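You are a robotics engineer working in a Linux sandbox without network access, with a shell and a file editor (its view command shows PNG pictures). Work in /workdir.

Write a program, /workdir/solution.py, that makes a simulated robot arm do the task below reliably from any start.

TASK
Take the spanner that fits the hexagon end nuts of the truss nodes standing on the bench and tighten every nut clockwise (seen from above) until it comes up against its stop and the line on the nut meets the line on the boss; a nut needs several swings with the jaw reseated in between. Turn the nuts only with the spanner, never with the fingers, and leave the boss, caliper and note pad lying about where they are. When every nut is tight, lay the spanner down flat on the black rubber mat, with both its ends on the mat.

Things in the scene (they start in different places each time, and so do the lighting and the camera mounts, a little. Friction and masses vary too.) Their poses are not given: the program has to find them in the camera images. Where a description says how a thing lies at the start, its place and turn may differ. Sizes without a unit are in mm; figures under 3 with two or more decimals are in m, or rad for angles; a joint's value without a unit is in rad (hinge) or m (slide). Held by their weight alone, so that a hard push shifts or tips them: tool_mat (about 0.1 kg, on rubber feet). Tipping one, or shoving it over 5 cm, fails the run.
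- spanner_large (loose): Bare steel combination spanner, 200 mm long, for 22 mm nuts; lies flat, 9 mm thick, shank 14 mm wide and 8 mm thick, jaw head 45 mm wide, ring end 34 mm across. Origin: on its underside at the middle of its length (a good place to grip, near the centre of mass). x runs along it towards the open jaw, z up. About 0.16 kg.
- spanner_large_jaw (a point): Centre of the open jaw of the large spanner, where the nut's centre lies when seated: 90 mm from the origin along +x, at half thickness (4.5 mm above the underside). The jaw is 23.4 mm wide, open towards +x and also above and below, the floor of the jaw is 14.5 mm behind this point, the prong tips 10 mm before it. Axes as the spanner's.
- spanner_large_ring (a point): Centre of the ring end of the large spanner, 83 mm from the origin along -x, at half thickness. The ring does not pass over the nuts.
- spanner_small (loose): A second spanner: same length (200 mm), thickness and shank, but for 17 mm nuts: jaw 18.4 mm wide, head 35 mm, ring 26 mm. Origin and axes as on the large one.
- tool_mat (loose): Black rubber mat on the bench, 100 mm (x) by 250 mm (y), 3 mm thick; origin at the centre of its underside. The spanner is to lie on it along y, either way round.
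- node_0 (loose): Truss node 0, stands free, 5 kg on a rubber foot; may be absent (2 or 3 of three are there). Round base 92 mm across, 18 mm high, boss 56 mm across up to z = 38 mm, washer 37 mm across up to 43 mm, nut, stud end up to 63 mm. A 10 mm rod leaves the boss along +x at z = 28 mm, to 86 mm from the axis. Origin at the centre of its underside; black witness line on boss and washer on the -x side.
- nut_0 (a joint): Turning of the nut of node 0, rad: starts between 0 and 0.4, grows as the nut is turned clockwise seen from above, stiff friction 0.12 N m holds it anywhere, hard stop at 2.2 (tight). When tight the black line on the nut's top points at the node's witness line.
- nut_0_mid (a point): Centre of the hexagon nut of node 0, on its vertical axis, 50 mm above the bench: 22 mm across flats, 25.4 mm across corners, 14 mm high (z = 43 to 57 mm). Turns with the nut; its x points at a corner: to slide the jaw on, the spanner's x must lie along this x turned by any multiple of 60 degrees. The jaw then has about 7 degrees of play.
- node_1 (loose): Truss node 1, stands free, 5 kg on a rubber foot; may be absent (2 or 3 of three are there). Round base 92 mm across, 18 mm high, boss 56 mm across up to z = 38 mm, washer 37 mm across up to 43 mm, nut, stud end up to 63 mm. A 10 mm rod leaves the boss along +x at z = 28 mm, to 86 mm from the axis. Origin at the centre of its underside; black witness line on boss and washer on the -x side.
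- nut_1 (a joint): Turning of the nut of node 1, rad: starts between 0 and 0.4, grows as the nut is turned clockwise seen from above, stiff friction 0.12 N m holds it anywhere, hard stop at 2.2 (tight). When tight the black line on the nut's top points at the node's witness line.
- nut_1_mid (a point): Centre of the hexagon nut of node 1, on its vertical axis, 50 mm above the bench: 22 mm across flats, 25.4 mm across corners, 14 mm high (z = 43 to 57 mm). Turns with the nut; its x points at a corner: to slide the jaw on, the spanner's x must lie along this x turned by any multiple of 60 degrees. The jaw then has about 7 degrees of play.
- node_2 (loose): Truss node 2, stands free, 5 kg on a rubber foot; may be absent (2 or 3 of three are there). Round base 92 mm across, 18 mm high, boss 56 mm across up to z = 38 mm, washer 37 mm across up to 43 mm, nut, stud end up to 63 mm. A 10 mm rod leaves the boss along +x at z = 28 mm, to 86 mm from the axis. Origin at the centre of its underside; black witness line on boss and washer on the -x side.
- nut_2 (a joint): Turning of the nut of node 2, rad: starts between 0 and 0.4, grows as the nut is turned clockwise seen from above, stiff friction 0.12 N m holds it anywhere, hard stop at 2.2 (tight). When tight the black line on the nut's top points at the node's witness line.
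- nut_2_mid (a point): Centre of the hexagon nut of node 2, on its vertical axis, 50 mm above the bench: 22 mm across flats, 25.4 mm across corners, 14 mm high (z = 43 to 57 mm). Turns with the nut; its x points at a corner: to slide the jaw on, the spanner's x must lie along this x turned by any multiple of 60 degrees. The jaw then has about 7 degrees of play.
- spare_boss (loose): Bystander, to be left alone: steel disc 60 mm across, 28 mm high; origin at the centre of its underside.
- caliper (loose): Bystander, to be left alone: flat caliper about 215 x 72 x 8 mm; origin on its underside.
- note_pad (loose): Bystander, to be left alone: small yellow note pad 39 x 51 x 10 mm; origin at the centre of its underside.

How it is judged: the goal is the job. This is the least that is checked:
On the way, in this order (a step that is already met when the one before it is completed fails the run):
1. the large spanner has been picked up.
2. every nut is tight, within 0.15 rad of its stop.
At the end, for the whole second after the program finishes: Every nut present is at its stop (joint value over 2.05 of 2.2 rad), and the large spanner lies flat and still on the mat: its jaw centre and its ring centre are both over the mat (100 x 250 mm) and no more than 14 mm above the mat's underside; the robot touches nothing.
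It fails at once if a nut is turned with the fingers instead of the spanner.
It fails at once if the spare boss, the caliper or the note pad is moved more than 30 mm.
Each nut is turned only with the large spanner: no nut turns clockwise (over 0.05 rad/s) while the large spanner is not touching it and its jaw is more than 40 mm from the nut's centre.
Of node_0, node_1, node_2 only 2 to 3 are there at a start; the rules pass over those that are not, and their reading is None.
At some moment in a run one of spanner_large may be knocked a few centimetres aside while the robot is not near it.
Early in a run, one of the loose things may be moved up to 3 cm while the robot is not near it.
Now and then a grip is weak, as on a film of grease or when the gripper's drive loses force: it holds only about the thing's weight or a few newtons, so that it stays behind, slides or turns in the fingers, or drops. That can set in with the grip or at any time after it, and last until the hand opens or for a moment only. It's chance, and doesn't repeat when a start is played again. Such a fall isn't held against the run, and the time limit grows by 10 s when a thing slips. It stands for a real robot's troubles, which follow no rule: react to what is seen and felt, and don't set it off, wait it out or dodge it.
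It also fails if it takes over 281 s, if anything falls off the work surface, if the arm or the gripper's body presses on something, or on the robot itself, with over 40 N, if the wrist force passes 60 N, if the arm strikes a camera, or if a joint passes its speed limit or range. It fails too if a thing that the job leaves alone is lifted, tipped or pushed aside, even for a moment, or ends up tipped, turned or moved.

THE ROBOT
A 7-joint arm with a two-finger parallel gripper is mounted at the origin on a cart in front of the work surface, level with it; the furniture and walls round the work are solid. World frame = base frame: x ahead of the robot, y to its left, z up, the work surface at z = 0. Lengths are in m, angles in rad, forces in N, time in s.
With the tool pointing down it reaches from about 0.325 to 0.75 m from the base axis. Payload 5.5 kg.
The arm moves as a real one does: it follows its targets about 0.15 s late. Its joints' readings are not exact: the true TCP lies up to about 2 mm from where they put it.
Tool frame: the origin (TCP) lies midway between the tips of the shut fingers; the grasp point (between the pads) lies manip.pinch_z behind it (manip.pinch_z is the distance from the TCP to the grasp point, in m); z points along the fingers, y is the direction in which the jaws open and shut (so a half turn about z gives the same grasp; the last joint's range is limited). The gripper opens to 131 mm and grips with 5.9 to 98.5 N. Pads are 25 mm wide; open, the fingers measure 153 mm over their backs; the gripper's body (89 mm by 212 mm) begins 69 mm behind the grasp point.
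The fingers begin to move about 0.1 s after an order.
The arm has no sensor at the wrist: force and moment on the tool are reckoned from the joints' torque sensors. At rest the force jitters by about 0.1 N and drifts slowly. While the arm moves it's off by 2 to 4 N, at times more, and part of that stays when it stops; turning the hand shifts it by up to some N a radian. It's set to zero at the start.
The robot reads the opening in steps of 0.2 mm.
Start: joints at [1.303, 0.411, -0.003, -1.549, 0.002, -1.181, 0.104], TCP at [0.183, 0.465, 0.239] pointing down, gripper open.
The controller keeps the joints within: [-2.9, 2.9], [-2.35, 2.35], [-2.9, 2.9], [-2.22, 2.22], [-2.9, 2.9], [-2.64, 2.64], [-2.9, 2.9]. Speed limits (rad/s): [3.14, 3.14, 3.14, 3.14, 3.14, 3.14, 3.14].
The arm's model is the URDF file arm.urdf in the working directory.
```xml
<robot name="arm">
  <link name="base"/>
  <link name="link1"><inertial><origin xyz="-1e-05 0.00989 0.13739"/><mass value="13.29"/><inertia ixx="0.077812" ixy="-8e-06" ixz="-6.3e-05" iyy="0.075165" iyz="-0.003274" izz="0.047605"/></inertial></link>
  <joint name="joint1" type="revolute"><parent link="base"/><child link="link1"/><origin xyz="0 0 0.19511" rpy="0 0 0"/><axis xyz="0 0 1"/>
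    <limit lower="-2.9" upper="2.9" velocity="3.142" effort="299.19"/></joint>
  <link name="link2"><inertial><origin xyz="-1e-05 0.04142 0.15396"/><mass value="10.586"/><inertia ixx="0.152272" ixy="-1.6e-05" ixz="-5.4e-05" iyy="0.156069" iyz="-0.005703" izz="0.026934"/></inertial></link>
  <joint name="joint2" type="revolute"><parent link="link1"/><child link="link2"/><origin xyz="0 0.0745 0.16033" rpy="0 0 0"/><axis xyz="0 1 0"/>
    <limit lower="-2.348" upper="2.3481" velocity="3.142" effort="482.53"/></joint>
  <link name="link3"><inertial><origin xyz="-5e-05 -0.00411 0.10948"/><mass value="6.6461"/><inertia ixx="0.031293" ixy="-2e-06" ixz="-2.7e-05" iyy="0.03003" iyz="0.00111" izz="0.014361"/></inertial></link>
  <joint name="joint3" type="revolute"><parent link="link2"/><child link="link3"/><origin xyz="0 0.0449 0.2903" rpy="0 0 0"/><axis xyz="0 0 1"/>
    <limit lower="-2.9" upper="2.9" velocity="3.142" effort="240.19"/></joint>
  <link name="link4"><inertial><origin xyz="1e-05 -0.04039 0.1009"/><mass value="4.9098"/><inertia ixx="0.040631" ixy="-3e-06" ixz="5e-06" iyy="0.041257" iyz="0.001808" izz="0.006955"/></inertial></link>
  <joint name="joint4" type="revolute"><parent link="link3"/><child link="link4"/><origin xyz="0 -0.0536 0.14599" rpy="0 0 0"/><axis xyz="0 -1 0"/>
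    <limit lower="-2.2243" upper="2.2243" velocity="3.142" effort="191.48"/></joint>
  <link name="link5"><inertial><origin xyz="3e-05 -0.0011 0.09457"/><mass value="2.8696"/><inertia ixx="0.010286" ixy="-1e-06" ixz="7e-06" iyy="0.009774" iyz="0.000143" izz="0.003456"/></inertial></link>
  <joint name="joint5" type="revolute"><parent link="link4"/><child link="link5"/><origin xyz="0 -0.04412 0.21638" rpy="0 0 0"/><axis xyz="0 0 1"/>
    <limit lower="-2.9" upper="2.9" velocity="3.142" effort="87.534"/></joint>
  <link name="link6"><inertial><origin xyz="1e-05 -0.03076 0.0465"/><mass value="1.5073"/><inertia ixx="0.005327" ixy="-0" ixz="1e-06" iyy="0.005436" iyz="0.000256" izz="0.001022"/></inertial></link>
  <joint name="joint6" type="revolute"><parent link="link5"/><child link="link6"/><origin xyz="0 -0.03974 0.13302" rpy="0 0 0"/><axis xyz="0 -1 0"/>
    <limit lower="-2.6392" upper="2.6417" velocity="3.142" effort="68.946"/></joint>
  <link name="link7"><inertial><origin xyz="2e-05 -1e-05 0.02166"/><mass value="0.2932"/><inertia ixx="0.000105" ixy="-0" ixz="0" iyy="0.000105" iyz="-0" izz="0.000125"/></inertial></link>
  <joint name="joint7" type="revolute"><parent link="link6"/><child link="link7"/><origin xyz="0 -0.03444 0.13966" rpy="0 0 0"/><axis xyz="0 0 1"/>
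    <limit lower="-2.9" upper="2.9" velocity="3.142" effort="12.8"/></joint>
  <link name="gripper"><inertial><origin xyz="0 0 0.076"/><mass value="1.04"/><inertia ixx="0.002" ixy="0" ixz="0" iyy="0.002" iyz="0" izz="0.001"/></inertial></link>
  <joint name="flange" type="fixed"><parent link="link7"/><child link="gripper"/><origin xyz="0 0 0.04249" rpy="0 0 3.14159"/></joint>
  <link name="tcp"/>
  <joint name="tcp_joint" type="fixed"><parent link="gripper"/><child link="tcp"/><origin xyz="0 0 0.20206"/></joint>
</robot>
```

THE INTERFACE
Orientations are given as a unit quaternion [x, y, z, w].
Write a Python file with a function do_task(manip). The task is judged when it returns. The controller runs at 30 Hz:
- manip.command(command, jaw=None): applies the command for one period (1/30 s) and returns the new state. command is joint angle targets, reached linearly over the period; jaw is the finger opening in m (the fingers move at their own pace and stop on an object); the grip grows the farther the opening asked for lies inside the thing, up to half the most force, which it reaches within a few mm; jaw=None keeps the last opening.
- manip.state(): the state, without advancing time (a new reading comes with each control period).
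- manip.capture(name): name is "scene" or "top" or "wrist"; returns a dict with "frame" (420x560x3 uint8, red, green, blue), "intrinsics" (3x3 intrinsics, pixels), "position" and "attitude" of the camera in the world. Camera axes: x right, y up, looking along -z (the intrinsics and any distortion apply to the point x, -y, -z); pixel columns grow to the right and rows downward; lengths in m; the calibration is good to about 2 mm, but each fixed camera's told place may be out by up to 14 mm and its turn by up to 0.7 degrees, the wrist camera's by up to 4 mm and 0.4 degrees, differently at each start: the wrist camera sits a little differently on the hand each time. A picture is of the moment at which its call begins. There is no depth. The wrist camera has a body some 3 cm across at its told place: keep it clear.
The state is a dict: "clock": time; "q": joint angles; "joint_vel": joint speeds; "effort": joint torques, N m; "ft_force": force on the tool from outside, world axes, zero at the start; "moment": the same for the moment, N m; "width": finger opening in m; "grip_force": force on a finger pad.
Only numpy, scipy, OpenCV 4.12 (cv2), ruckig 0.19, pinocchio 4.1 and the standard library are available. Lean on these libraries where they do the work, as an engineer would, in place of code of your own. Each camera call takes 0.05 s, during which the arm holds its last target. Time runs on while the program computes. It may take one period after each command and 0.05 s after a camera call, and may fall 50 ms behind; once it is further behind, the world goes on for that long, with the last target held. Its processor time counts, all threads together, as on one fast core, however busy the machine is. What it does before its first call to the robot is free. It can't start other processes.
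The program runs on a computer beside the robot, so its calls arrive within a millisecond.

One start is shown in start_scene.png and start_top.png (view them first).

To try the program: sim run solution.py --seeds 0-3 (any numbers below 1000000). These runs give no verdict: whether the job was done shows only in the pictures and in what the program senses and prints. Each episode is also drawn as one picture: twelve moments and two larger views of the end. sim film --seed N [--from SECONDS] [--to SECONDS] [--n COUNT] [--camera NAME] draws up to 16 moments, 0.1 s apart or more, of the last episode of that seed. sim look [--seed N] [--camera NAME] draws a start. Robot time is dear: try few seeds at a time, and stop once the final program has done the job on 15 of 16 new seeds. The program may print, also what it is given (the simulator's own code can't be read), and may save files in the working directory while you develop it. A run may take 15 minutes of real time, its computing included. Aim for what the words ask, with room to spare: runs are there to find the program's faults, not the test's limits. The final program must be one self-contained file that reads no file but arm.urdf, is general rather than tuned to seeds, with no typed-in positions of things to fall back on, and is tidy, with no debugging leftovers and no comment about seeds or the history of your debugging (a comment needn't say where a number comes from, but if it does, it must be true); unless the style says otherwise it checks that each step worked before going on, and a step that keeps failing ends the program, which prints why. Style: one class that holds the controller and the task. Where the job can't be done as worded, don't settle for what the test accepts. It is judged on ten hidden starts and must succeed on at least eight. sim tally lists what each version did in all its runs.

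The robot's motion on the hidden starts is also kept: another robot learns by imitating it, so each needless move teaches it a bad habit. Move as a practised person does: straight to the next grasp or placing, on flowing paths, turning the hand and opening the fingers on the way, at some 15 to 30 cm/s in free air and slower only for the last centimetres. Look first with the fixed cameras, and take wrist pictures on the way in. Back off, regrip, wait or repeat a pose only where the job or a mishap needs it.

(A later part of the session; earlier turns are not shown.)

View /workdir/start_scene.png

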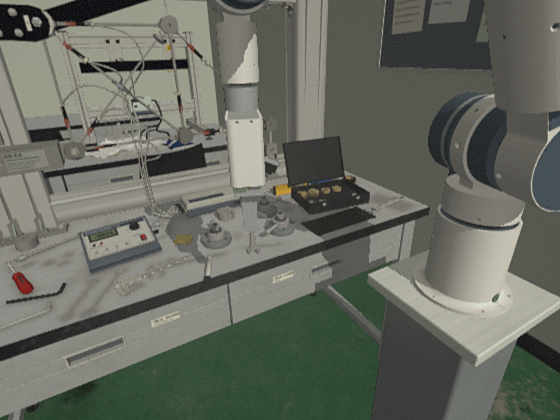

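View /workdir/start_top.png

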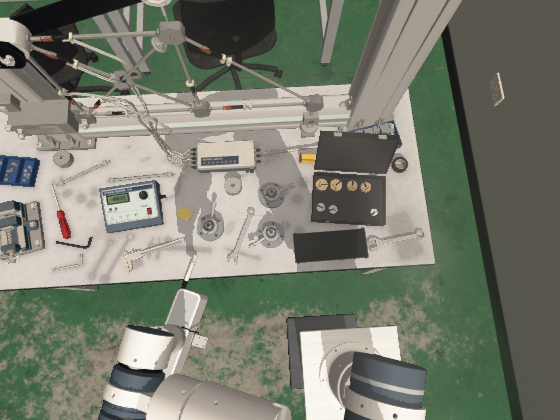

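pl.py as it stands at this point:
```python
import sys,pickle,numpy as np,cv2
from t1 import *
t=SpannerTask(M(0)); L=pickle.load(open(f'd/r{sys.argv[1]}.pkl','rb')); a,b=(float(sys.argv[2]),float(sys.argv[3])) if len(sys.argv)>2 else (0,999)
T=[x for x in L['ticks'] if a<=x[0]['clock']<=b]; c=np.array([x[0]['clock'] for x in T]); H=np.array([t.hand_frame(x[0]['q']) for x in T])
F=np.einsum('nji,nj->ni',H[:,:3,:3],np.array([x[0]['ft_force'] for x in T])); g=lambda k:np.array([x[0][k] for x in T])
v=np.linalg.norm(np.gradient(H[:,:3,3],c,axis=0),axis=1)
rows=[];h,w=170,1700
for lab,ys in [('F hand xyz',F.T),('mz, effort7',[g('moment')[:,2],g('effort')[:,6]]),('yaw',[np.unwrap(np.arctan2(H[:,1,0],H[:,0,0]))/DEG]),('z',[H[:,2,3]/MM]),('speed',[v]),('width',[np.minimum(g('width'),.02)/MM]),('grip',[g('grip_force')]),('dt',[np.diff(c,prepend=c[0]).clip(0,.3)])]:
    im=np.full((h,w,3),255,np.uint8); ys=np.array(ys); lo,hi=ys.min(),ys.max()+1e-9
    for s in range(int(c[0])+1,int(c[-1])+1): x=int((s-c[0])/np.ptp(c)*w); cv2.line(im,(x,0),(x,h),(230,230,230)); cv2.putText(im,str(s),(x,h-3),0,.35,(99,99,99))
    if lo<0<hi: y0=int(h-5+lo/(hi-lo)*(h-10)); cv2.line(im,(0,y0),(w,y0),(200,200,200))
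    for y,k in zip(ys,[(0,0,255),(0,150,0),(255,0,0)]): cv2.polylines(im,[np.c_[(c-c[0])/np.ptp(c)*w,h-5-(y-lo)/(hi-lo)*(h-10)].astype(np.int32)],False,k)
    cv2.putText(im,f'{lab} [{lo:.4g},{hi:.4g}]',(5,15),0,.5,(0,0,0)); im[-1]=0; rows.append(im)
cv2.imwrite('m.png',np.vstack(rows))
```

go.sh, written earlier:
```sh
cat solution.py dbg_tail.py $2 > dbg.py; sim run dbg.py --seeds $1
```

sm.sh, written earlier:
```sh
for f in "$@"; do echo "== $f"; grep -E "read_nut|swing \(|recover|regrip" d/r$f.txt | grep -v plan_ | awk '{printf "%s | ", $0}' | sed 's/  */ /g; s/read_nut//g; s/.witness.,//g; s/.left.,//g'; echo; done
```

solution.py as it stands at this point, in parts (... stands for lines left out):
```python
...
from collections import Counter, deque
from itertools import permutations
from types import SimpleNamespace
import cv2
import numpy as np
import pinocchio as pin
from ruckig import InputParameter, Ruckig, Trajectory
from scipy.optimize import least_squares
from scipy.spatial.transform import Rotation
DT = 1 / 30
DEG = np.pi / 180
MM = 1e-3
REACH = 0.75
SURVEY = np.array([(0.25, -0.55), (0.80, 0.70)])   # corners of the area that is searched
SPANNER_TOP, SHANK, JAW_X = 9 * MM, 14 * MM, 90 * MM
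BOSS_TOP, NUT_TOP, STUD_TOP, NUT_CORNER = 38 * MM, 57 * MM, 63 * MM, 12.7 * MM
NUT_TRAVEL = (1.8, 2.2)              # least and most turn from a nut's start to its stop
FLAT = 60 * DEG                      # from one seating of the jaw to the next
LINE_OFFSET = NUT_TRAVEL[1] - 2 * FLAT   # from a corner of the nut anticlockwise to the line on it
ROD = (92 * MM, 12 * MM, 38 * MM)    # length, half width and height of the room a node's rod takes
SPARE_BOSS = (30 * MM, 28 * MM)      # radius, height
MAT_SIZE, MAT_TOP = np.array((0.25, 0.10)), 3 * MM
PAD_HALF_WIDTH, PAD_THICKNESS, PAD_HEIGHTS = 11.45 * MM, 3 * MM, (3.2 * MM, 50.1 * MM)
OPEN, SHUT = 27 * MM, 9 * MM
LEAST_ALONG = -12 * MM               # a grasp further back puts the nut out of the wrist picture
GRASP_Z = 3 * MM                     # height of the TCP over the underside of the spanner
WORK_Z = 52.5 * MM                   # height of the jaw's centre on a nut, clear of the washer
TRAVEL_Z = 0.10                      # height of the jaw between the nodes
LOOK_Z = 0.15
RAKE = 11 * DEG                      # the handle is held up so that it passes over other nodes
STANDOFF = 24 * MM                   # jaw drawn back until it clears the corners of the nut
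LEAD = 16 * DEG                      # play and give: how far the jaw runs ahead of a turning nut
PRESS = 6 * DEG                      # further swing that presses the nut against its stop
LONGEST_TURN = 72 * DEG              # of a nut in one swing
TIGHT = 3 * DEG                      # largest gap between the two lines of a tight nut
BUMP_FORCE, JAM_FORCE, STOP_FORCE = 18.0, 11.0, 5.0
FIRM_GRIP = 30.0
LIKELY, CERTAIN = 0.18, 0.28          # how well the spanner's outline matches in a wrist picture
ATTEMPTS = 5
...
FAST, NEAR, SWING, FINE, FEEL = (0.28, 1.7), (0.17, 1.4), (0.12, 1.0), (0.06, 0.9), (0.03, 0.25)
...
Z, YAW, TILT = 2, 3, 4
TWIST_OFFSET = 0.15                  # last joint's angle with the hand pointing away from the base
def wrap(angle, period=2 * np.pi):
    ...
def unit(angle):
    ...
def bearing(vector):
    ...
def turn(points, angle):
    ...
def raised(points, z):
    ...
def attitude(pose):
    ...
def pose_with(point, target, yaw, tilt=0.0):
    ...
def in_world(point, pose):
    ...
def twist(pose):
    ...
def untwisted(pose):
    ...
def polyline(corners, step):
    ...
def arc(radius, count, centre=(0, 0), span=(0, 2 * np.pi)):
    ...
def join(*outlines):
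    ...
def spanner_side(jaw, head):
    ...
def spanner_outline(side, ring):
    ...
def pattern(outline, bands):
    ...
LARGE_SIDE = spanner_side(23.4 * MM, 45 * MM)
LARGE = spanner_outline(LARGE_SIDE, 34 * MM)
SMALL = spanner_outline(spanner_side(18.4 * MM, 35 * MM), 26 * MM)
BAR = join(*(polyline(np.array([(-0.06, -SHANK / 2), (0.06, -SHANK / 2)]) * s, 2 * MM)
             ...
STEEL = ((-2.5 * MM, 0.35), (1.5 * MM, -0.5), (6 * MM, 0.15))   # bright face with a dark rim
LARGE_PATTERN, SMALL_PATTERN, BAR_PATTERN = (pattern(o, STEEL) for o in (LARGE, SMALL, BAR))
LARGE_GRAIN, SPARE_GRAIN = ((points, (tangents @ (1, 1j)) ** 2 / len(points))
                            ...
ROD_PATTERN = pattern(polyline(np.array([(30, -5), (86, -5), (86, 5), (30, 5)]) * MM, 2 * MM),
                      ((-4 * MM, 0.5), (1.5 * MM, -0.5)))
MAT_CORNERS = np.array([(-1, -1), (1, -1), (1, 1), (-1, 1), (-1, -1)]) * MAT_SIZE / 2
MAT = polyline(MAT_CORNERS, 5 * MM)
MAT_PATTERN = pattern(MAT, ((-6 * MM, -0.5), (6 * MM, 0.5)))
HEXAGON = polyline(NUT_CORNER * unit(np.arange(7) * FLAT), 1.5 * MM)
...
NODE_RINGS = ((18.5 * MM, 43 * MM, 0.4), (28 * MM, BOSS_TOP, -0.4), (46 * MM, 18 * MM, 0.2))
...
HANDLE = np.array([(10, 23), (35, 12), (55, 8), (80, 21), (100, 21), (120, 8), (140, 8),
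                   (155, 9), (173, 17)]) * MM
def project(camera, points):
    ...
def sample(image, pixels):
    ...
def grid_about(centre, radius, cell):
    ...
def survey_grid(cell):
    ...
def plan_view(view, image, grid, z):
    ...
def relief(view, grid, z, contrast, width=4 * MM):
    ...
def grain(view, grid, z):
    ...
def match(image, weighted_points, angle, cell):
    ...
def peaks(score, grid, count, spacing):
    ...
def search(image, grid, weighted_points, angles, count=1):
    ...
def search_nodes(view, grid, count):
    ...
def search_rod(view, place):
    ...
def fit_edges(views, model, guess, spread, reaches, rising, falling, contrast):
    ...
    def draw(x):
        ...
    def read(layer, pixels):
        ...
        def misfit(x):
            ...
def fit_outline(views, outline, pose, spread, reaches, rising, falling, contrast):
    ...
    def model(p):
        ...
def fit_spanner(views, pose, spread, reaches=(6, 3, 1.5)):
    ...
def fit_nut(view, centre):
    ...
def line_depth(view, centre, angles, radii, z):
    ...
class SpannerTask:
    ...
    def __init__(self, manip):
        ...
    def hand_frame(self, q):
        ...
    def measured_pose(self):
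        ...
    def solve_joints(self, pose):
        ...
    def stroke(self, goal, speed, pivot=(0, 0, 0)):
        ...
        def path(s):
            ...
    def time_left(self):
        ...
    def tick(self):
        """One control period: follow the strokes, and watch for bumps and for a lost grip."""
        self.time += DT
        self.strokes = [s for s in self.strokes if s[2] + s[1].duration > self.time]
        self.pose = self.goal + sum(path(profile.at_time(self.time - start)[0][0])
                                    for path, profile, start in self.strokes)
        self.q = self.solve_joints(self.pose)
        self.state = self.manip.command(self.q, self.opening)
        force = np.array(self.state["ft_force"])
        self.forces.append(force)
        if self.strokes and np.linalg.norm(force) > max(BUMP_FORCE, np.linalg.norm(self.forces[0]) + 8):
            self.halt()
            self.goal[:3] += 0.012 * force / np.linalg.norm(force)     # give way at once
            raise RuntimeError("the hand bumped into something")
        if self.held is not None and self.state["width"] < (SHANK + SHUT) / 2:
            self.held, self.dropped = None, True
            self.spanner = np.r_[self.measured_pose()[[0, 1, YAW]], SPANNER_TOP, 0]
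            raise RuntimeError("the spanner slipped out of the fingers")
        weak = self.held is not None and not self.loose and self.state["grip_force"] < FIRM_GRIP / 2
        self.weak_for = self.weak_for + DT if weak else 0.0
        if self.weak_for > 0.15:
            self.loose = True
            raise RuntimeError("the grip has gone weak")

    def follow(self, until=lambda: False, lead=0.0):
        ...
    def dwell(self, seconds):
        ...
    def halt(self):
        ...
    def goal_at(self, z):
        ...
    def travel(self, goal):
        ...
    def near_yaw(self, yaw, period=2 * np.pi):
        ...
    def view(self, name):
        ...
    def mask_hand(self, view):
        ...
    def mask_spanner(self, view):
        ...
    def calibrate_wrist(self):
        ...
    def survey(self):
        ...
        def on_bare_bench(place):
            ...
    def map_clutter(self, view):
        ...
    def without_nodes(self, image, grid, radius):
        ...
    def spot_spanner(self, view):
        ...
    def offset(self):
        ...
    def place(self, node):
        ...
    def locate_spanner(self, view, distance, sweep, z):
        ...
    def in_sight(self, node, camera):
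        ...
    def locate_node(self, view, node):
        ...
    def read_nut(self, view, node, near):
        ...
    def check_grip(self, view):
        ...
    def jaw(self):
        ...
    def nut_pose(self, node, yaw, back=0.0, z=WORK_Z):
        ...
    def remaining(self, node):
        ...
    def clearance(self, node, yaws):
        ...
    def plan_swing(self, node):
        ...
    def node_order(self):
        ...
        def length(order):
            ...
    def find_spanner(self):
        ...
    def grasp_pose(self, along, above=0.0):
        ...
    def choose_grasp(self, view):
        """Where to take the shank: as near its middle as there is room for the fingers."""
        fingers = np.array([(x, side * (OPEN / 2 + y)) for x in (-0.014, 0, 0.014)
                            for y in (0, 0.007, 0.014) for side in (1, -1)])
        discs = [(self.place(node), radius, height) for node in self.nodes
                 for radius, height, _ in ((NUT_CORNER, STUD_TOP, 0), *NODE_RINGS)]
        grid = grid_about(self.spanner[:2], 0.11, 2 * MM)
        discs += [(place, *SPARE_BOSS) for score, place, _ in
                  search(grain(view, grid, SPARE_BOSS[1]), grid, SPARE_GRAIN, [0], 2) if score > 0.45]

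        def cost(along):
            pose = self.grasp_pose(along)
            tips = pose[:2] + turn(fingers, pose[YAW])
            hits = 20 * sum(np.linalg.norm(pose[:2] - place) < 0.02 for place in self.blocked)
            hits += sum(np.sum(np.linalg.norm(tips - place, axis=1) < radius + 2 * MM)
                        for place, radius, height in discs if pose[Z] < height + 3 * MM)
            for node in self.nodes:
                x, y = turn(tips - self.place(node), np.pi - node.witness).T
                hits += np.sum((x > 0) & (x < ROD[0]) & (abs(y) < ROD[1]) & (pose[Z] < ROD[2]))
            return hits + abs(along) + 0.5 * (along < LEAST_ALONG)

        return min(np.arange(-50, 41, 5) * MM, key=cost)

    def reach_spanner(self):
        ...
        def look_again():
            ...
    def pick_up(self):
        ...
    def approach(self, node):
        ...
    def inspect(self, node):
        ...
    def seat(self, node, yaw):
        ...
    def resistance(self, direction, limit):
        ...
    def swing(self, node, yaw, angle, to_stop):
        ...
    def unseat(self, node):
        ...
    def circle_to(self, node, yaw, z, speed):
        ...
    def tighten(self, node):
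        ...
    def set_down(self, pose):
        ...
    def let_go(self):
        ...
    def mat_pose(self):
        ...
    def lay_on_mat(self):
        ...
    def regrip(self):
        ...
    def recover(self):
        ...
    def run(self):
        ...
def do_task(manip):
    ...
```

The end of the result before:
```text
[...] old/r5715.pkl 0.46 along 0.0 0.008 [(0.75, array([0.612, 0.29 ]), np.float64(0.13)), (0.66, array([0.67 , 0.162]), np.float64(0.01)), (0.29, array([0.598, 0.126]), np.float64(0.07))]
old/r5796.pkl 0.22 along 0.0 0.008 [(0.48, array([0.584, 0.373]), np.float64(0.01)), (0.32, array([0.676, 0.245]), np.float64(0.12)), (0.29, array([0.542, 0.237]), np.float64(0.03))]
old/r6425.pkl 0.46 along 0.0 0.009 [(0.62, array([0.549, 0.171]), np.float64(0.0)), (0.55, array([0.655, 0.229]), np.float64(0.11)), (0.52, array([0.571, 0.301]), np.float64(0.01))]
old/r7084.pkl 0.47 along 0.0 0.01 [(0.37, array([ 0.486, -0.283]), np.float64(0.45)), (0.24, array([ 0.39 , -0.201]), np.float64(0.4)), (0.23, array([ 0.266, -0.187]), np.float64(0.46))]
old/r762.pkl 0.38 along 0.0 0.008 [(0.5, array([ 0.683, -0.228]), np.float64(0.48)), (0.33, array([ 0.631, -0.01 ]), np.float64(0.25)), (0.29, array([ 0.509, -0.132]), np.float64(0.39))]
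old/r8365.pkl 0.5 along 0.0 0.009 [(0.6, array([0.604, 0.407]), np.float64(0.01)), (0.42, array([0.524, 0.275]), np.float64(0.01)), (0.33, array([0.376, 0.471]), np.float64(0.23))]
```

```bash
cd /workdir; python - <<'E'
s=open('solution.py').read()
s=s.replace("            self.goal[:3] += 0.012 * force / np.linalg.norm(force)     # give way at once\n","            give_way = np.r_[0.012 * force / np.linalg.norm(force), 0, 0]\n            self.goal = self.pose = self.pose + give_way\n").replace("if score > 0.45]","if score > 0.42]")
open('solution.py','w').write(s)
E
rm -f d/r*; sh go.sh 107 ; sed -i 's/^PLANS=.*/PLANS={0:[("unseat",.5)],3442:[("approach",2.2),("swing",2.)],5078:[("unseat",.7),("lay_on_mat",2.)]}/' x2.py; sh go.sh 108-110 x2.py; sh sm.sh 4138; python pl.py 4138
```

View /workdir/m.png

```text
seed 107: ran (34.53 s, 1.15 s of it while the program computed)
  peaks (forces smoothed over 0.04 s; joint_speed as a share of its limit): {'wrist_N': 11.52, 'joint_speed': 0.61}
  printed:
    Done: 2 nuts are tight and the spanner lies on the mat.
    LOG 4138
seed 107 drawn, picture: /workdir/pics/film_47_107.png
1 run
seed 108: ran (54.4 s, 1.38 s of it while the program computed)
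  peaks (forces smoothed over 0.04 s; joint_speed as a share of its limit): {'wrist_N': 10.53, 'joint_speed': 0.49}
  printed:
    At 8.7 s: the grip has gone weak.
    At 8.9 s: the spanner slipped out of the fingers.
    At 19.4 s: the grip has gone weak.
    At 19.5 s: the spanner slipped out of the fingers.
    Done: 2 nuts are tight and the spanner lies on the mat.
    LOG 3442
seed 109: ran (65.67 s, 1.35 s of it while the program computed)
  peaks (forces smoothed over 0.04 s; joint_speed as a share of its limit): {'wrist_N': 10.32, 'joint_speed': 0.66}
  printed:
    At 12.4 s: the grip has gone weak.
    At 12.6 s: the spanner slipped out of the fingers.
    At 55.8 s: the grip has gone weak.
    At 56.0 s: the spanner slipped out of the fingers.
    Done: 3 nuts are tight and the spanner lies on the mat.
    LOG 5078
seed 110: ran (47.38 s, 1.27 s of it while the program computed)
  peaks (forces smoothed over 0.04 s; joint_speed as a share of its limit): {'wrist_N': 10.33, 'joint_speed': 0.57}
  printed:
    At 12.4 s: the grip has gone weak.
    At 12.6 s: the spanner slipped out of the fingers.
    Done: 2 nuts are tight and the spanner lies on the mat.
    LOG 8062
seed 108 drawn, picture: /workdir/pics/film_50_108.png
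seed 109 drawn, picture: /workdir/pics/film_50_109.png
seed 110 drawn, picture: /workdir/pics/film_50_110.png
3 run
== 4138
 3.23  (0,  114.4,  -96.9, True) | 3.27  (1,  112.2,  6.1, True) | 7.05  (0,  114.4,  -96.9, True) | 7.72  (0,  114.0,  -96.6, True) | 10.10 swing (False, 'lead', 16.0) | 11.97  (0,  62.8,  -97.8, True) | 15.65 swing (True, 'lead', 22.1) | 16.45  (0,  1.5,  -96.8, True) | 18.22  (1,  113.0,  6.3, True) | 18.88  (1,  113.1,  6.2, True) | 21.27 swing (False, 'lead', 16.1) | 23.13  (1,  85.4,  6.5, True) | 27.65 swing (True, 'lead', 22.1) | 28.45  (1,  2.7,  6.5, True) |
```

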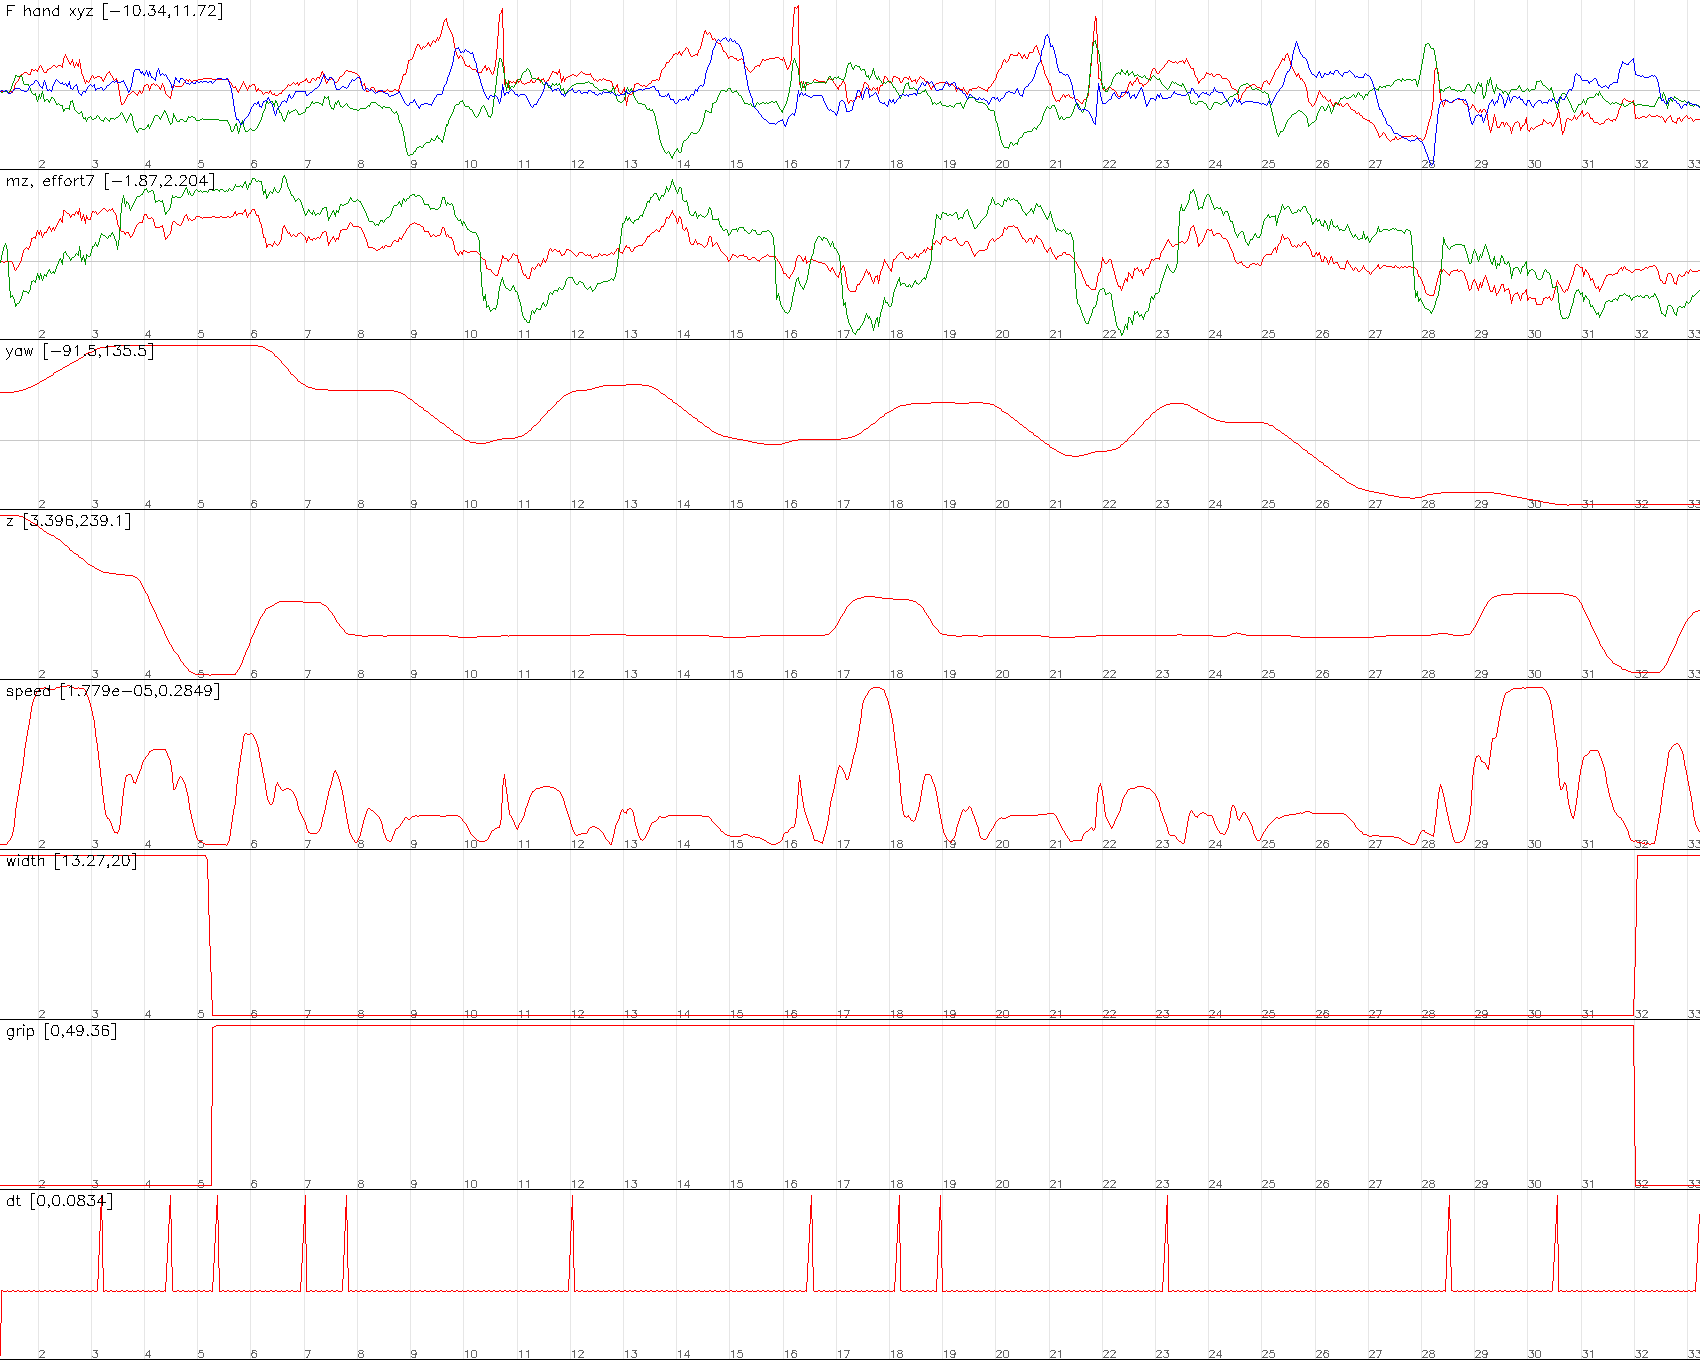

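```bash
cd /workdir && wc -l solution.py && sed -n 1,420p solution.py
```

```bash
cd /workdir && sed -n 420,1200p solution.py
```

```bash
cd /workdir && cat d/r4138.txt; cat dbg_tail.py; cat go.sh; sim tally
```

```text
1109 solution.py
"""Tighten the nuts of the truss nodes with the large spanner, then lay it on the mat.

The top camera gives the layout. The wrist camera, calibrated on the finger pads, places the
spanner, the nuts and the mat exactly. The hand always points down and holds the spanner with its
jaw along the tool's x, right under the wrist camera, so jaw and nut are seen in the same picture.
"""
from collections import Counter, deque
from itertools import permutations
from types import SimpleNamespace

import cv2
import numpy as np
import pinocchio as pin
from ruckig import InputParameter, Ruckig, Trajectory
from scipy.optimize import least_squares
from scipy.spatial.transform import Rotation

DT = 1 / 30
DEG = np.pi / 180
MM = 1e-3
REACH = 0.75
SURVEY = np.array([(0.25, -0.55), (0.80, 0.70)])   # corners of the area that is searched

SPANNER_TOP, SHANK, JAW_X = 9 * MM, 14 * MM, 90 * MM
BOSS_TOP, NUT_TOP, STUD_TOP, NUT_CORNER = 38 * MM, 57 * MM, 63 * MM, 12.7 * MM
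NUT_TRAVEL = (1.8, 2.2)              # least and most turn from a nut's start to its stop
FLAT = 60 * DEG                      # from one seating of the jaw to the next
LINE_OFFSET = NUT_TRAVEL[1] - 2 * FLAT   # from a corner of the nut anticlockwise to the line on it
ROD = (92 * MM, 12 * MM, 38 * MM)    # length, half width and height of the room a node's rod takes
SPARE_BOSS = (30 * MM, 28 * MM)      # radius, height
MAT_SIZE, MAT_TOP = np.array((0.25, 0.10)), 3 * MM
PAD_HALF_WIDTH, PAD_THICKNESS, PAD_HEIGHTS = 11.45 * MM, 3 * MM, (3.2 * MM, 50.1 * MM)

OPEN, SHUT = 27 * MM, 9 * MM
LEAST_ALONG = -12 * MM               # a grasp further back puts the nut out of the wrist picture
GRASP_Z = 3 * MM                     # height of the TCP over the underside of the spanner
WORK_Z = 52.5 * MM                   # height of the jaw's centre on a nut, clear of the washer
TRAVEL_Z = 0.10                      # height of the jaw between the nodes
LOOK_Z = 0.15
RAKE = 11 * DEG                      # the handle is held up so that it passes over other nodes
STANDOFF = 24 * MM                   # jaw drawn back until it clears the corners of the nut
LEAD = 16 * DEG                      # play and give: how far the jaw runs ahead of a turning nut
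PRESS = 6 * DEG                      # further swing that presses the nut against its stop
LONGEST_TURN = 72 * DEG              # of a nut in one swing
TIGHT = 3 * DEG                      # largest gap between the two lines of a tight nut
BUMP_FORCE, JAM_FORCE, STOP_FORCE = 18.0, 11.0, 5.0
FIRM_GRIP = 30.0
LIKELY, CERTAIN = 0.18, 0.28          # how well the spanner's outline matches in a wrist picture
ATTEMPTS = 5

# Speeds as (m/s, rad/s).
FAST, NEAR, SWING, FINE, FEEL = (0.28, 1.7), (0.17, 1.4), (0.12, 1.0), (0.06, 0.9), (0.03, 0.25)

# A pose is [x, y, z, yaw, tilt] of the TCP; a positive tilt dips the jaw.
# The hand's axes are: the tool's x, left of it, and up.
Z, YAW, TILT = 2, 3, 4
TWIST_OFFSET = 0.15                  # last joint's angle with the hand pointing away from the base


# -------------------------------------------------------------------------------------- geometry

def wrap(angle, period=2 * np.pi):
    return (angle + period / 2) % period - period / 2


def unit(angle):
    return np.stack([np.cos(angle), np.sin(angle)], -1)


def bearing(vector):
    return np.arctan2(vector[1], vector[0])


def turn(points, angle):
    c, s = np.cos(angle), np.sin(angle)
    return np.asarray(points) @ np.array([[c, s], [-s, c]])


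def raised(points, z):
    return np.column_stack([points, np.broadcast_to(z, len(points))])


def attitude(pose):
    return pin.rpy.rpyToMatrix(0, pose[TILT], pose[YAW])


def pose_with(point, target, yaw, tilt=0.0):
    """The pose that puts a point of the hand on a target."""
    return np.r_[target - pin.rpy.rpyToMatrix(0, tilt, yaw) @ point, yaw, tilt]


def in_world(point, pose):
    return pose[:3] + attitude(pose) @ point


def twist(pose):
    """About the angle that a pose asks of the last joint."""
    return bearing(pose) - pose[YAW] + TWIST_OFFSET


def untwisted(pose):
    """The same pose, with the whole turns of its yaw chosen to suit the last joint."""
    return pose + (0, 0, 0, twist(pose) - wrap(twist(pose)), 0)


def polyline(corners, step):
    """Points along a line that runs anticlockwise round a shape, and its directions there."""
    corners = np.asarray(corners, float)
    points, tangents = [], []
    for a, b in zip(corners[:-1], corners[1:]):
        length = np.linalg.norm(b - a)
        count = max(1, int(length / step))
        points.append(a + np.outer((np.arange(count) + 1) / (count + 1), b - a))
        tangents.append(np.tile((b - a) / length, (count, 1)))
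    return np.vstack(points), np.vstack(tangents)


def arc(radius, count, centre=(0, 0), span=(0, 2 * np.pi)):
    angles = np.linspace(*span, count, endpoint=False)
    return centre + radius * unit(angles), unit(angles + np.pi / 2) * np.sign(span[1] - span[0])


def join(*outlines):
    return tuple(np.vstack(part) for part in zip(*outlines))


def spanner_side(jaw, head):
    """Corners of the left half of a spanner's head, from the neck to the floor of the jaw."""
    scale, inner = head / 45, 45 * jaw / head / 2
    return np.array([(-45.2, SHANK / 2 / scale), (-30.2, 15.4), (-24.5, 20.3), (-17, 22.5),
                     (-7, 21), (0, 15.3), (-4, inner), (-24.5, inner)]) * scale + (0.1, 0)


def spanner_outline(side, ring):
    """Outline of the top face of a spanner."""
    centre, neck = (ring / 2 - 0.1, 0), np.array([ring - 0.1, SHANK / 2])
    return join(polyline(np.vstack([side * (1, -1), side[::-1]]), 2 * MM),
                polyline([neck * (1, -1), side[0] * (1, -1)], 5 * MM),
                polyline([side[0], neck], 5 * MM),
                arc(ring / 2, 26, centre, (40 * DEG, 330 * DEG)),
                arc(ring / 3, 16, centre, (2 * np.pi, 0)))


def pattern(outline, bands):
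    """Weighted points for matching: bands lists (distance outside the outline, brightness)."""
    points, tangents = outline
    outward = tangents[:, ::-1] * (1, -1)
    return (np.vstack([points + outward * distance for distance, _ in bands]),
            np.repeat([tone for _, tone in bands], len(points)) / len(points))


LARGE_SIDE = spanner_side(23.4 * MM, 45 * MM)
LARGE = spanner_outline(LARGE_SIDE, 34 * MM)
SMALL = spanner_outline(spanner_side(18.4 * MM, 35 * MM), 26 * MM)
BAR = join(*(polyline(np.array([(-0.06, -SHANK / 2), (0.06, -SHANK / 2)]) * s, 2 * MM)
             for s in (1, -1)))
STEEL = ((-2.5 * MM, 0.35), (1.5 * MM, -0.5), (6 * MM, 0.15))   # bright face with a dark rim
LARGE_PATTERN, SMALL_PATTERN, BAR_PATTERN = (pattern(o, STEEL) for o in (LARGE, SMALL, BAR))
LARGE_GRAIN, SPARE_GRAIN = ((points, (tangents @ (1, 1j)) ** 2 / len(points))
                            for points, tangents in (LARGE, arc(SPARE_BOSS[0], 60)))
ROD_PATTERN = pattern(polyline(np.array([(30, -5), (86, -5), (86, 5), (30, 5)]) * MM, 2 * MM),
                      ((-4 * MM, 0.5), (1.5 * MM, -0.5)))
MAT_CORNERS = np.array([(-1, -1), (1, -1), (1, 1), (-1, 1), (-1, -1)]) * MAT_SIZE / 2
MAT = polyline(MAT_CORNERS, 5 * MM)
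MAT_PATTERN = pattern(MAT, ((-6 * MM, -0.5), (6 * MM, 0.5)))
HEXAGON = polyline(NUT_CORNER * unit(np.arange(7) * FLAT), 1.5 * MM)
# Washer, boss and base of a node: radius, height, and how much brighter it is outside than inside.
NODE_RINGS = ((18.5 * MM, 43 * MM, 0.4), (28 * MM, BOSS_TOP, -0.4), (46 * MM, 18 * MM, 0.2))
# Discs that cover the held spanner and the fingers: distance behind the jaw's centre, radius.
HANDLE = np.array([(10, 23), (35, 12), (55, 8), (80, 21), (100, 21), (120, 8), (140, 8),
                   (155, 9), (173, 17)]) * MM


# ---------------------------------------------------------------------------- image measurements
# A view has: colour, light (brightness), grey (its logarithm), clear (1 where nothing hides the
# scene) and camera (3x4 projection).

def project(camera, points):
    h = points @ camera[:, :3].T + camera[:, 3]
    return h[:, :2] / np.maximum(h[:, 2:], 1e-6)


def sample(image, pixels):
    return cv2.remap(image, np.float32(pixels), None, cv2.INTER_LINEAR)


def grid_about(centre, radius, cell):
    half = int(radius / cell)
    return SimpleNamespace(origin=np.asarray(centre) - half * cell, cell=cell,
                           shape=(2 * half + 1,) * 2)


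def survey_grid(cell):
    return SimpleNamespace(origin=SURVEY[0], cell=cell,
                           shape=tuple(int(n) for n in (SURVEY[1] - SURVEY[0]) / cell))


def plan_view(view, image, grid, z):
    """The image as seen straight down on the plane at height z: columns along x, rows along y."""
    plane = np.array([[grid.cell, 0, grid.origin[0]], [0, grid.cell, grid.origin[1]],
                      [0, 0, z], [0, 0, 1]])
    return cv2.warpPerspective(image, view.camera @ plane, grid.shape,
                               flags=cv2.INTER_LINEAR | cv2.WARP_INVERSE_MAP)


def relief(view, grid, z, contrast, width=4 * MM):
    """Plan view of how much brighter each spot is than its surroundings, between -1 and 1."""
    grey = plan_view(view, view.grey, grid, z)
    detail = grey - cv2.GaussianBlur(grey, (0, 0), width / grid.cell)
    return np.tanh(detail / contrast) * (plan_view(view, view.clear, grid, z) > 0.99)


def grain(view, grid, z):
    """Plan view of the edges as complex numbers with twice their direction as phase.

    Edges count alike whichever side is brighter, and faint ones nearly as much as strong ones.
    """
    fine = SimpleNamespace(origin=grid.origin, cell=grid.cell / 2, shape=2 * np.array(grid.shape))
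    grey = plan_view(view, view.grey, fine, z)
    dx, dy = (cv2.Sobel(grey, -1, *order, scale=1 / 8) for order in ((1, 0), (0, 1)))
    gain = (plan_view(view, view.clear, fine, z) > 0.99) / (dx * dx + dy * dy + np.float32(0.012 ** 2))
    return cv2.pyrDown((dy * dy - dx * dx) * gain) - 1j * cv2.pyrDown(2 * dx * dy * gain)


def match(image, weighted_points, angle, cell):
    """How well a pattern, turned by angle, fits a relief or a grain when centred on each cell."""
    points, weights = weighted_points
    if np.iscomplexobj(weights):
        weights = weights * np.exp(2j * angle)
        return sum(match(part(image), (points, part(weights)), angle, cell)
                   for part in (np.real, np.imag))
    cells = np.round(turn(points, angle) / cell).astype(int)
    hx, hy = np.abs(cells).max(0)
    kernel = np.zeros((2 * hy + 1, 2 * hx + 1), np.float32)
    np.add.at(kernel, (cells[:, 1] + hy, cells[:, 0] + hx), weights)
    return cv2.filter2D(image, -1, kernel, borderType=cv2.BORDER_CONSTANT)


def peaks(score, grid, count, spacing):
    """The highest local maxima as (value, place, index)."""
    score, found = score.copy(), []
    for _ in range(count):
        _, value, _, cell = cv2.minMaxLoc(score)
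        found.append((value, grid.origin + np.array(cell) * grid.cell, cell[::-1]))
        cv2.circle(score, cell, int(spacing / grid.cell), -1, -1)
    return found


def search(image, grid, weighted_points, angles, count=1):
    """The best fits of a pattern as (score, place, angle)."""
    scores = np.array([match(image, weighted_points, a, grid.cell) for a in angles])
    return [(value, place, angles[scores[:, row, column].argmax()])
            for value, place, (row, column) in peaks(scores.max(0), grid, count, 0.05)]


def search_nodes(view, grid, count):
    score = sum(match(relief(view, grid, z, 0.15),
                      pattern(arc(r, 48), ((-2.5 * MM, -tone / 2), (2.5 * MM, tone / 2))),
                      0, grid.cell) for r, z, tone in NODE_RINGS)
    return [(value, place) for value, place, _ in peaks(score, grid, count, 0.08)]


def search_rod(view, place):
    """How well a node's rod is seen, and the direction in which it points."""
    grid, angles = grid_about(place, 0.1, 1.5 * MM), np.arange(0, 360, 2) * DEG
    cells = (np.array([turn(ROD_PATTERN[0], a) for a in angles]) + place - grid.origin) / grid.cell
    scores = sample(relief(view, grid, 0.03, 0.1), cells) @ ROD_PATTERN[1]
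    return scores.max(), angles[scores.argmax()]


def fit_edges(views, model, guess, spread, reaches, rising, falling, contrast):
    """Fit a model to the edges in some views; returns its parameters and the share of it matched.

    model(x) gives the points of its edges, followed by points a little further along the edges;
    spread is how far each parameter may be from its guess. The edges are sought within each of
    the reaches (pixels) in turn; rising and falling weigh an edge that is brighter or darker
    outside.
    """
    guess, spread = np.asarray(guess, float), np.asarray(spread, float)
    free = np.diag(spread)[spread > 0]
    rising, falling = np.reshape(rising, (-1, 1)), np.reshape(falling, (-1, 1))

    def draw(x):
        points = model(guess + x @ free)
        return np.hstack([project(view.camera, points).reshape(2, -1, 2) for view in views])

    def read(layer, pixels):
        return np.vstack([sample(getattr(view, layer), part)
                          for view, part in zip(views, np.split(pixels, len(views)))])

    x = np.zeros(len(free))
    for reach in reaches:
        pixels, ahead = draw(x)
        along = (ahead - pixels) / (np.linalg.norm(ahead - pixels, axis=1)[:, None] + 1e-12)
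        normals = along[:, ::-1] * (-1, 1)
        steps = np.arange(-reach - 1, reach + 1.1, 0.5)
        across = pixels[:, None] + normals[:, None] * steps[:, None]
        profile = np.mean([read("light", across + k * along[:, None]) for k in (-1, 0, 1)], axis=0)
        slope = (profile[:, 2:] - profile[:, :-2]) / (profile.mean(1)[:, None] + 1e-6)
        slope = np.maximum(slope * rising, -slope * falling)
        steps, rows = steps[1:-1], np.arange(len(pixels))
        merit = slope / (np.abs(slope) + 4 * contrast) * (1 - 0.3 * (steps / reach) ** 2)
        best = merit[:, 1:-1].argmax(1) + 1
        left, peak, right = (slope[rows, best + k] for k in (-1, 0, 1))
        shift = (right - left) / (2 * np.maximum(2 * peak - left - right, 1e-6))
        edges = pixels + normals * (steps[best] + 0.5 * np.clip(shift, -1, 1))[:, None]
        seen = read("clear", pixels[:, None])[:, 0] > 0.99
        weight = seen * np.clip(peak / contrast - 0.5, 0, 1)

        def misfit(x):
            return ((draw(x)[0] - edges) * normals).sum(1)

        x = least_squares(lambda x: np.r_[weight * misfit(x), 0.3 * x], x, loss="soft_l1",
                          f_scale=max(0.3, reach / 6), max_nfev=4).x
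    matched = (weight > 0.3) & (np.abs(misfit(x)) < 0.8)
    return guess + x @ free, matched.sum() / max(seen.sum(), 0.7 * len(seen))


def fit_outline(views, outline, pose, spread, reaches, rising, falling, contrast):
    """Refine the pose [x, y, yaw, z, slope] of a flat outline."""
    points = np.vstack([outline[0], outline[0] + MM * outline[1]])

    def model(p):
        return raised(p[:2] + turn(points * (np.cos(p[4]), 1), p[2]),
                      p[3] + points[:, 0] * np.sin(p[4]))

    return fit_edges(views, model, pose, spread, reaches, rising, falling, contrast)


def fit_spanner(views, pose, spread, reaches=(6, 3, 1.5)):
    return fit_outline(views, LARGE, pose, spread, reaches, 0.4, 1, 0.025)


def fit_nut(view, centre):
    """Centre of a nut, the direction of one of its corners, and the share of its edges matched."""
    rings = np.vstack([raised(arc(r, 36)[0] + k * MM * arc(r, 36)[1], z)
                       for k in (0, 1) for r, z, _ in NODE_RINGS[:2]])
    washer = np.repeat([1.0, 0.0], 36)
    centre, _ = fit_edges([view], lambda p: rings + (*p, 0), centre, (0.01, 0.01), (5, 2),
                          washer, 1 - washer, 0.1)
    angles = np.arange(72) * 5 * DEG
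    rim = project(view.camera, raised(centre + 11.7 * MM * unit(angles), NUT_TOP))
    corner = np.angle(sample(view.grey, rim[None])[0] @ np.exp(6j * angles)) / 6
    fits = [fit_outline([view], HEXAGON, [*centre, corner + k * FLAT / 2, NUT_TOP, 0],
                        (3 * MM, 3 * MM, 0.2, 0, 0), (2.5, 1.5), 0, 1, 0.12) for k in (0, 1)]
    pose, share = max(fits, key=lambda fit: fit[1])
    return pose[:2], pose[2], share


def line_depth(view, centre, angles, radii, z):
    """How much darker than both its sides a radial line is at each angle; 0 where it is hidden."""
    line = centre + unit(angles)[:, None] * np.array(radii)[:, None] * MM
    across = 1.8 * MM * unit(angles + np.pi / 2)[:, None]
    left, middle, right = (project(view.camera, raised(points.reshape(-1, 2), z)).reshape(line.shape)
                           for points in (line + across, line, line - across))
    depth = np.minimum(sample(view.grey, left), sample(view.grey, right)) - sample(view.grey, middle)
    return np.median(depth * (sample(view.clear, middle) > 0.99), axis=1)


class SpannerTask:
    """Arm controller and task. A step that goes wrong raises RuntimeError, which run() handles."""

    def __init__(self, manip):
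        self.manip = manip
        self.model = pin.buildModelFromUrdf("arm.urdf")
        self.data = self.model.createData()
        self.tcp = self.model.getFrameId("tcp")
        self.planner = Ruckig(1)
        self.state = manip.state()
        self.q = np.array(self.state["q"])
        self.pose = self.measured_pose()         # the pose last commanded
        self.goal = self.pose.copy()             # the pose at which all strokes end
        self.home = self.pose.copy()             # from here the arm hides nothing from above
        self.strokes = []                        # (path, time profile, start time)
        self.time = 0.0
        self.forces = deque([np.zeros(3)], 20)
        self.opening = None
        self.mount = np.eye(4)                   # correction of the wrist camera, in the hand
        self.hand_camera = None                  # its projection for points in the hand
        self.held = None                         # spanner in the hand: [x, y, yaw, z, slope]
        self.weak_for = 0.0                      # how long the grip has been weak
        self.rest = None                         # the pose in which it was taken up, if it lay flat
        self.dropped = False                     # the spanner may lie propped up on something
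        self.loose = False                       # the spanner has to be put down and taken anew
        self.spanner = None                      # spanner at rest: [x, y, yaw, z, slope]
        self.not_spanner = []                    # places where it was sought in vain
        self.blocked = []                        # places where the fingers could not come down
        self.mat = None                          # [x, y, yaw]
        self.nodes = []
        self.clutter = None                      # distance to dark furniture, on a survey grid
        self.offsets = {}                        # a thing's true place minus the top camera's

    # ------------------------------------------------------------------------------------ motion

    def hand_frame(self, q):
        pin.framesForwardKinematics(self.model, self.data, np.asarray(q))
        return self.data.oMf[self.tcp].homogeneous * (1, -1, -1, 1)

    def measured_pose(self):
        q = self.state["q"]
        frame, yaw = self.hand_frame(q), q[0] - q[6]
        return np.r_[frame[:3, 3], yaw + wrap(bearing(frame[:2, 0]) - yaw), -np.arcsin(frame[2, 0])]

    def solve_joints(self, pose):
        """Joint angles for a pose. The elbow swings out only when the last joint nears its end."""
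        q, others = self.q.copy(), [0, 1, 3, 4, 5, 6]
        q[2] = -np.sign(twist(pose)) * 0.75 * np.clip(abs(twist(pose)) - 2.35, 0, 1) ** 2
        for _ in range(3):
            frame = self.hand_frame(q)
            error = np.r_[pose[:3] - frame[:3, 3], pin.log3(attitude(pose) @ frame[:3, :3].T)]
            jac = pin.computeFrameJacobian(self.model, self.data, q, self.tcp,
                                           pin.LOCAL_WORLD_ALIGNED)[:, others]
            q[others] += np.linalg.solve(jac.T @ jac + 1e-5 * np.eye(6), jac.T @ error)
        q = np.clip(q, self.model.lowerPositionLimit + 0.02, self.model.upperPositionLimit - 0.02)
        return np.clip(q, self.q - 2.7 * DT, self.q + 2.7 * DT)

    def stroke(self, goal, speed, pivot=(0, 0, 0)):
        """Start a smooth move to a goal, with a point of the hand on a straight line.

        Strokes that overlap in time add up to one flowing path.
```

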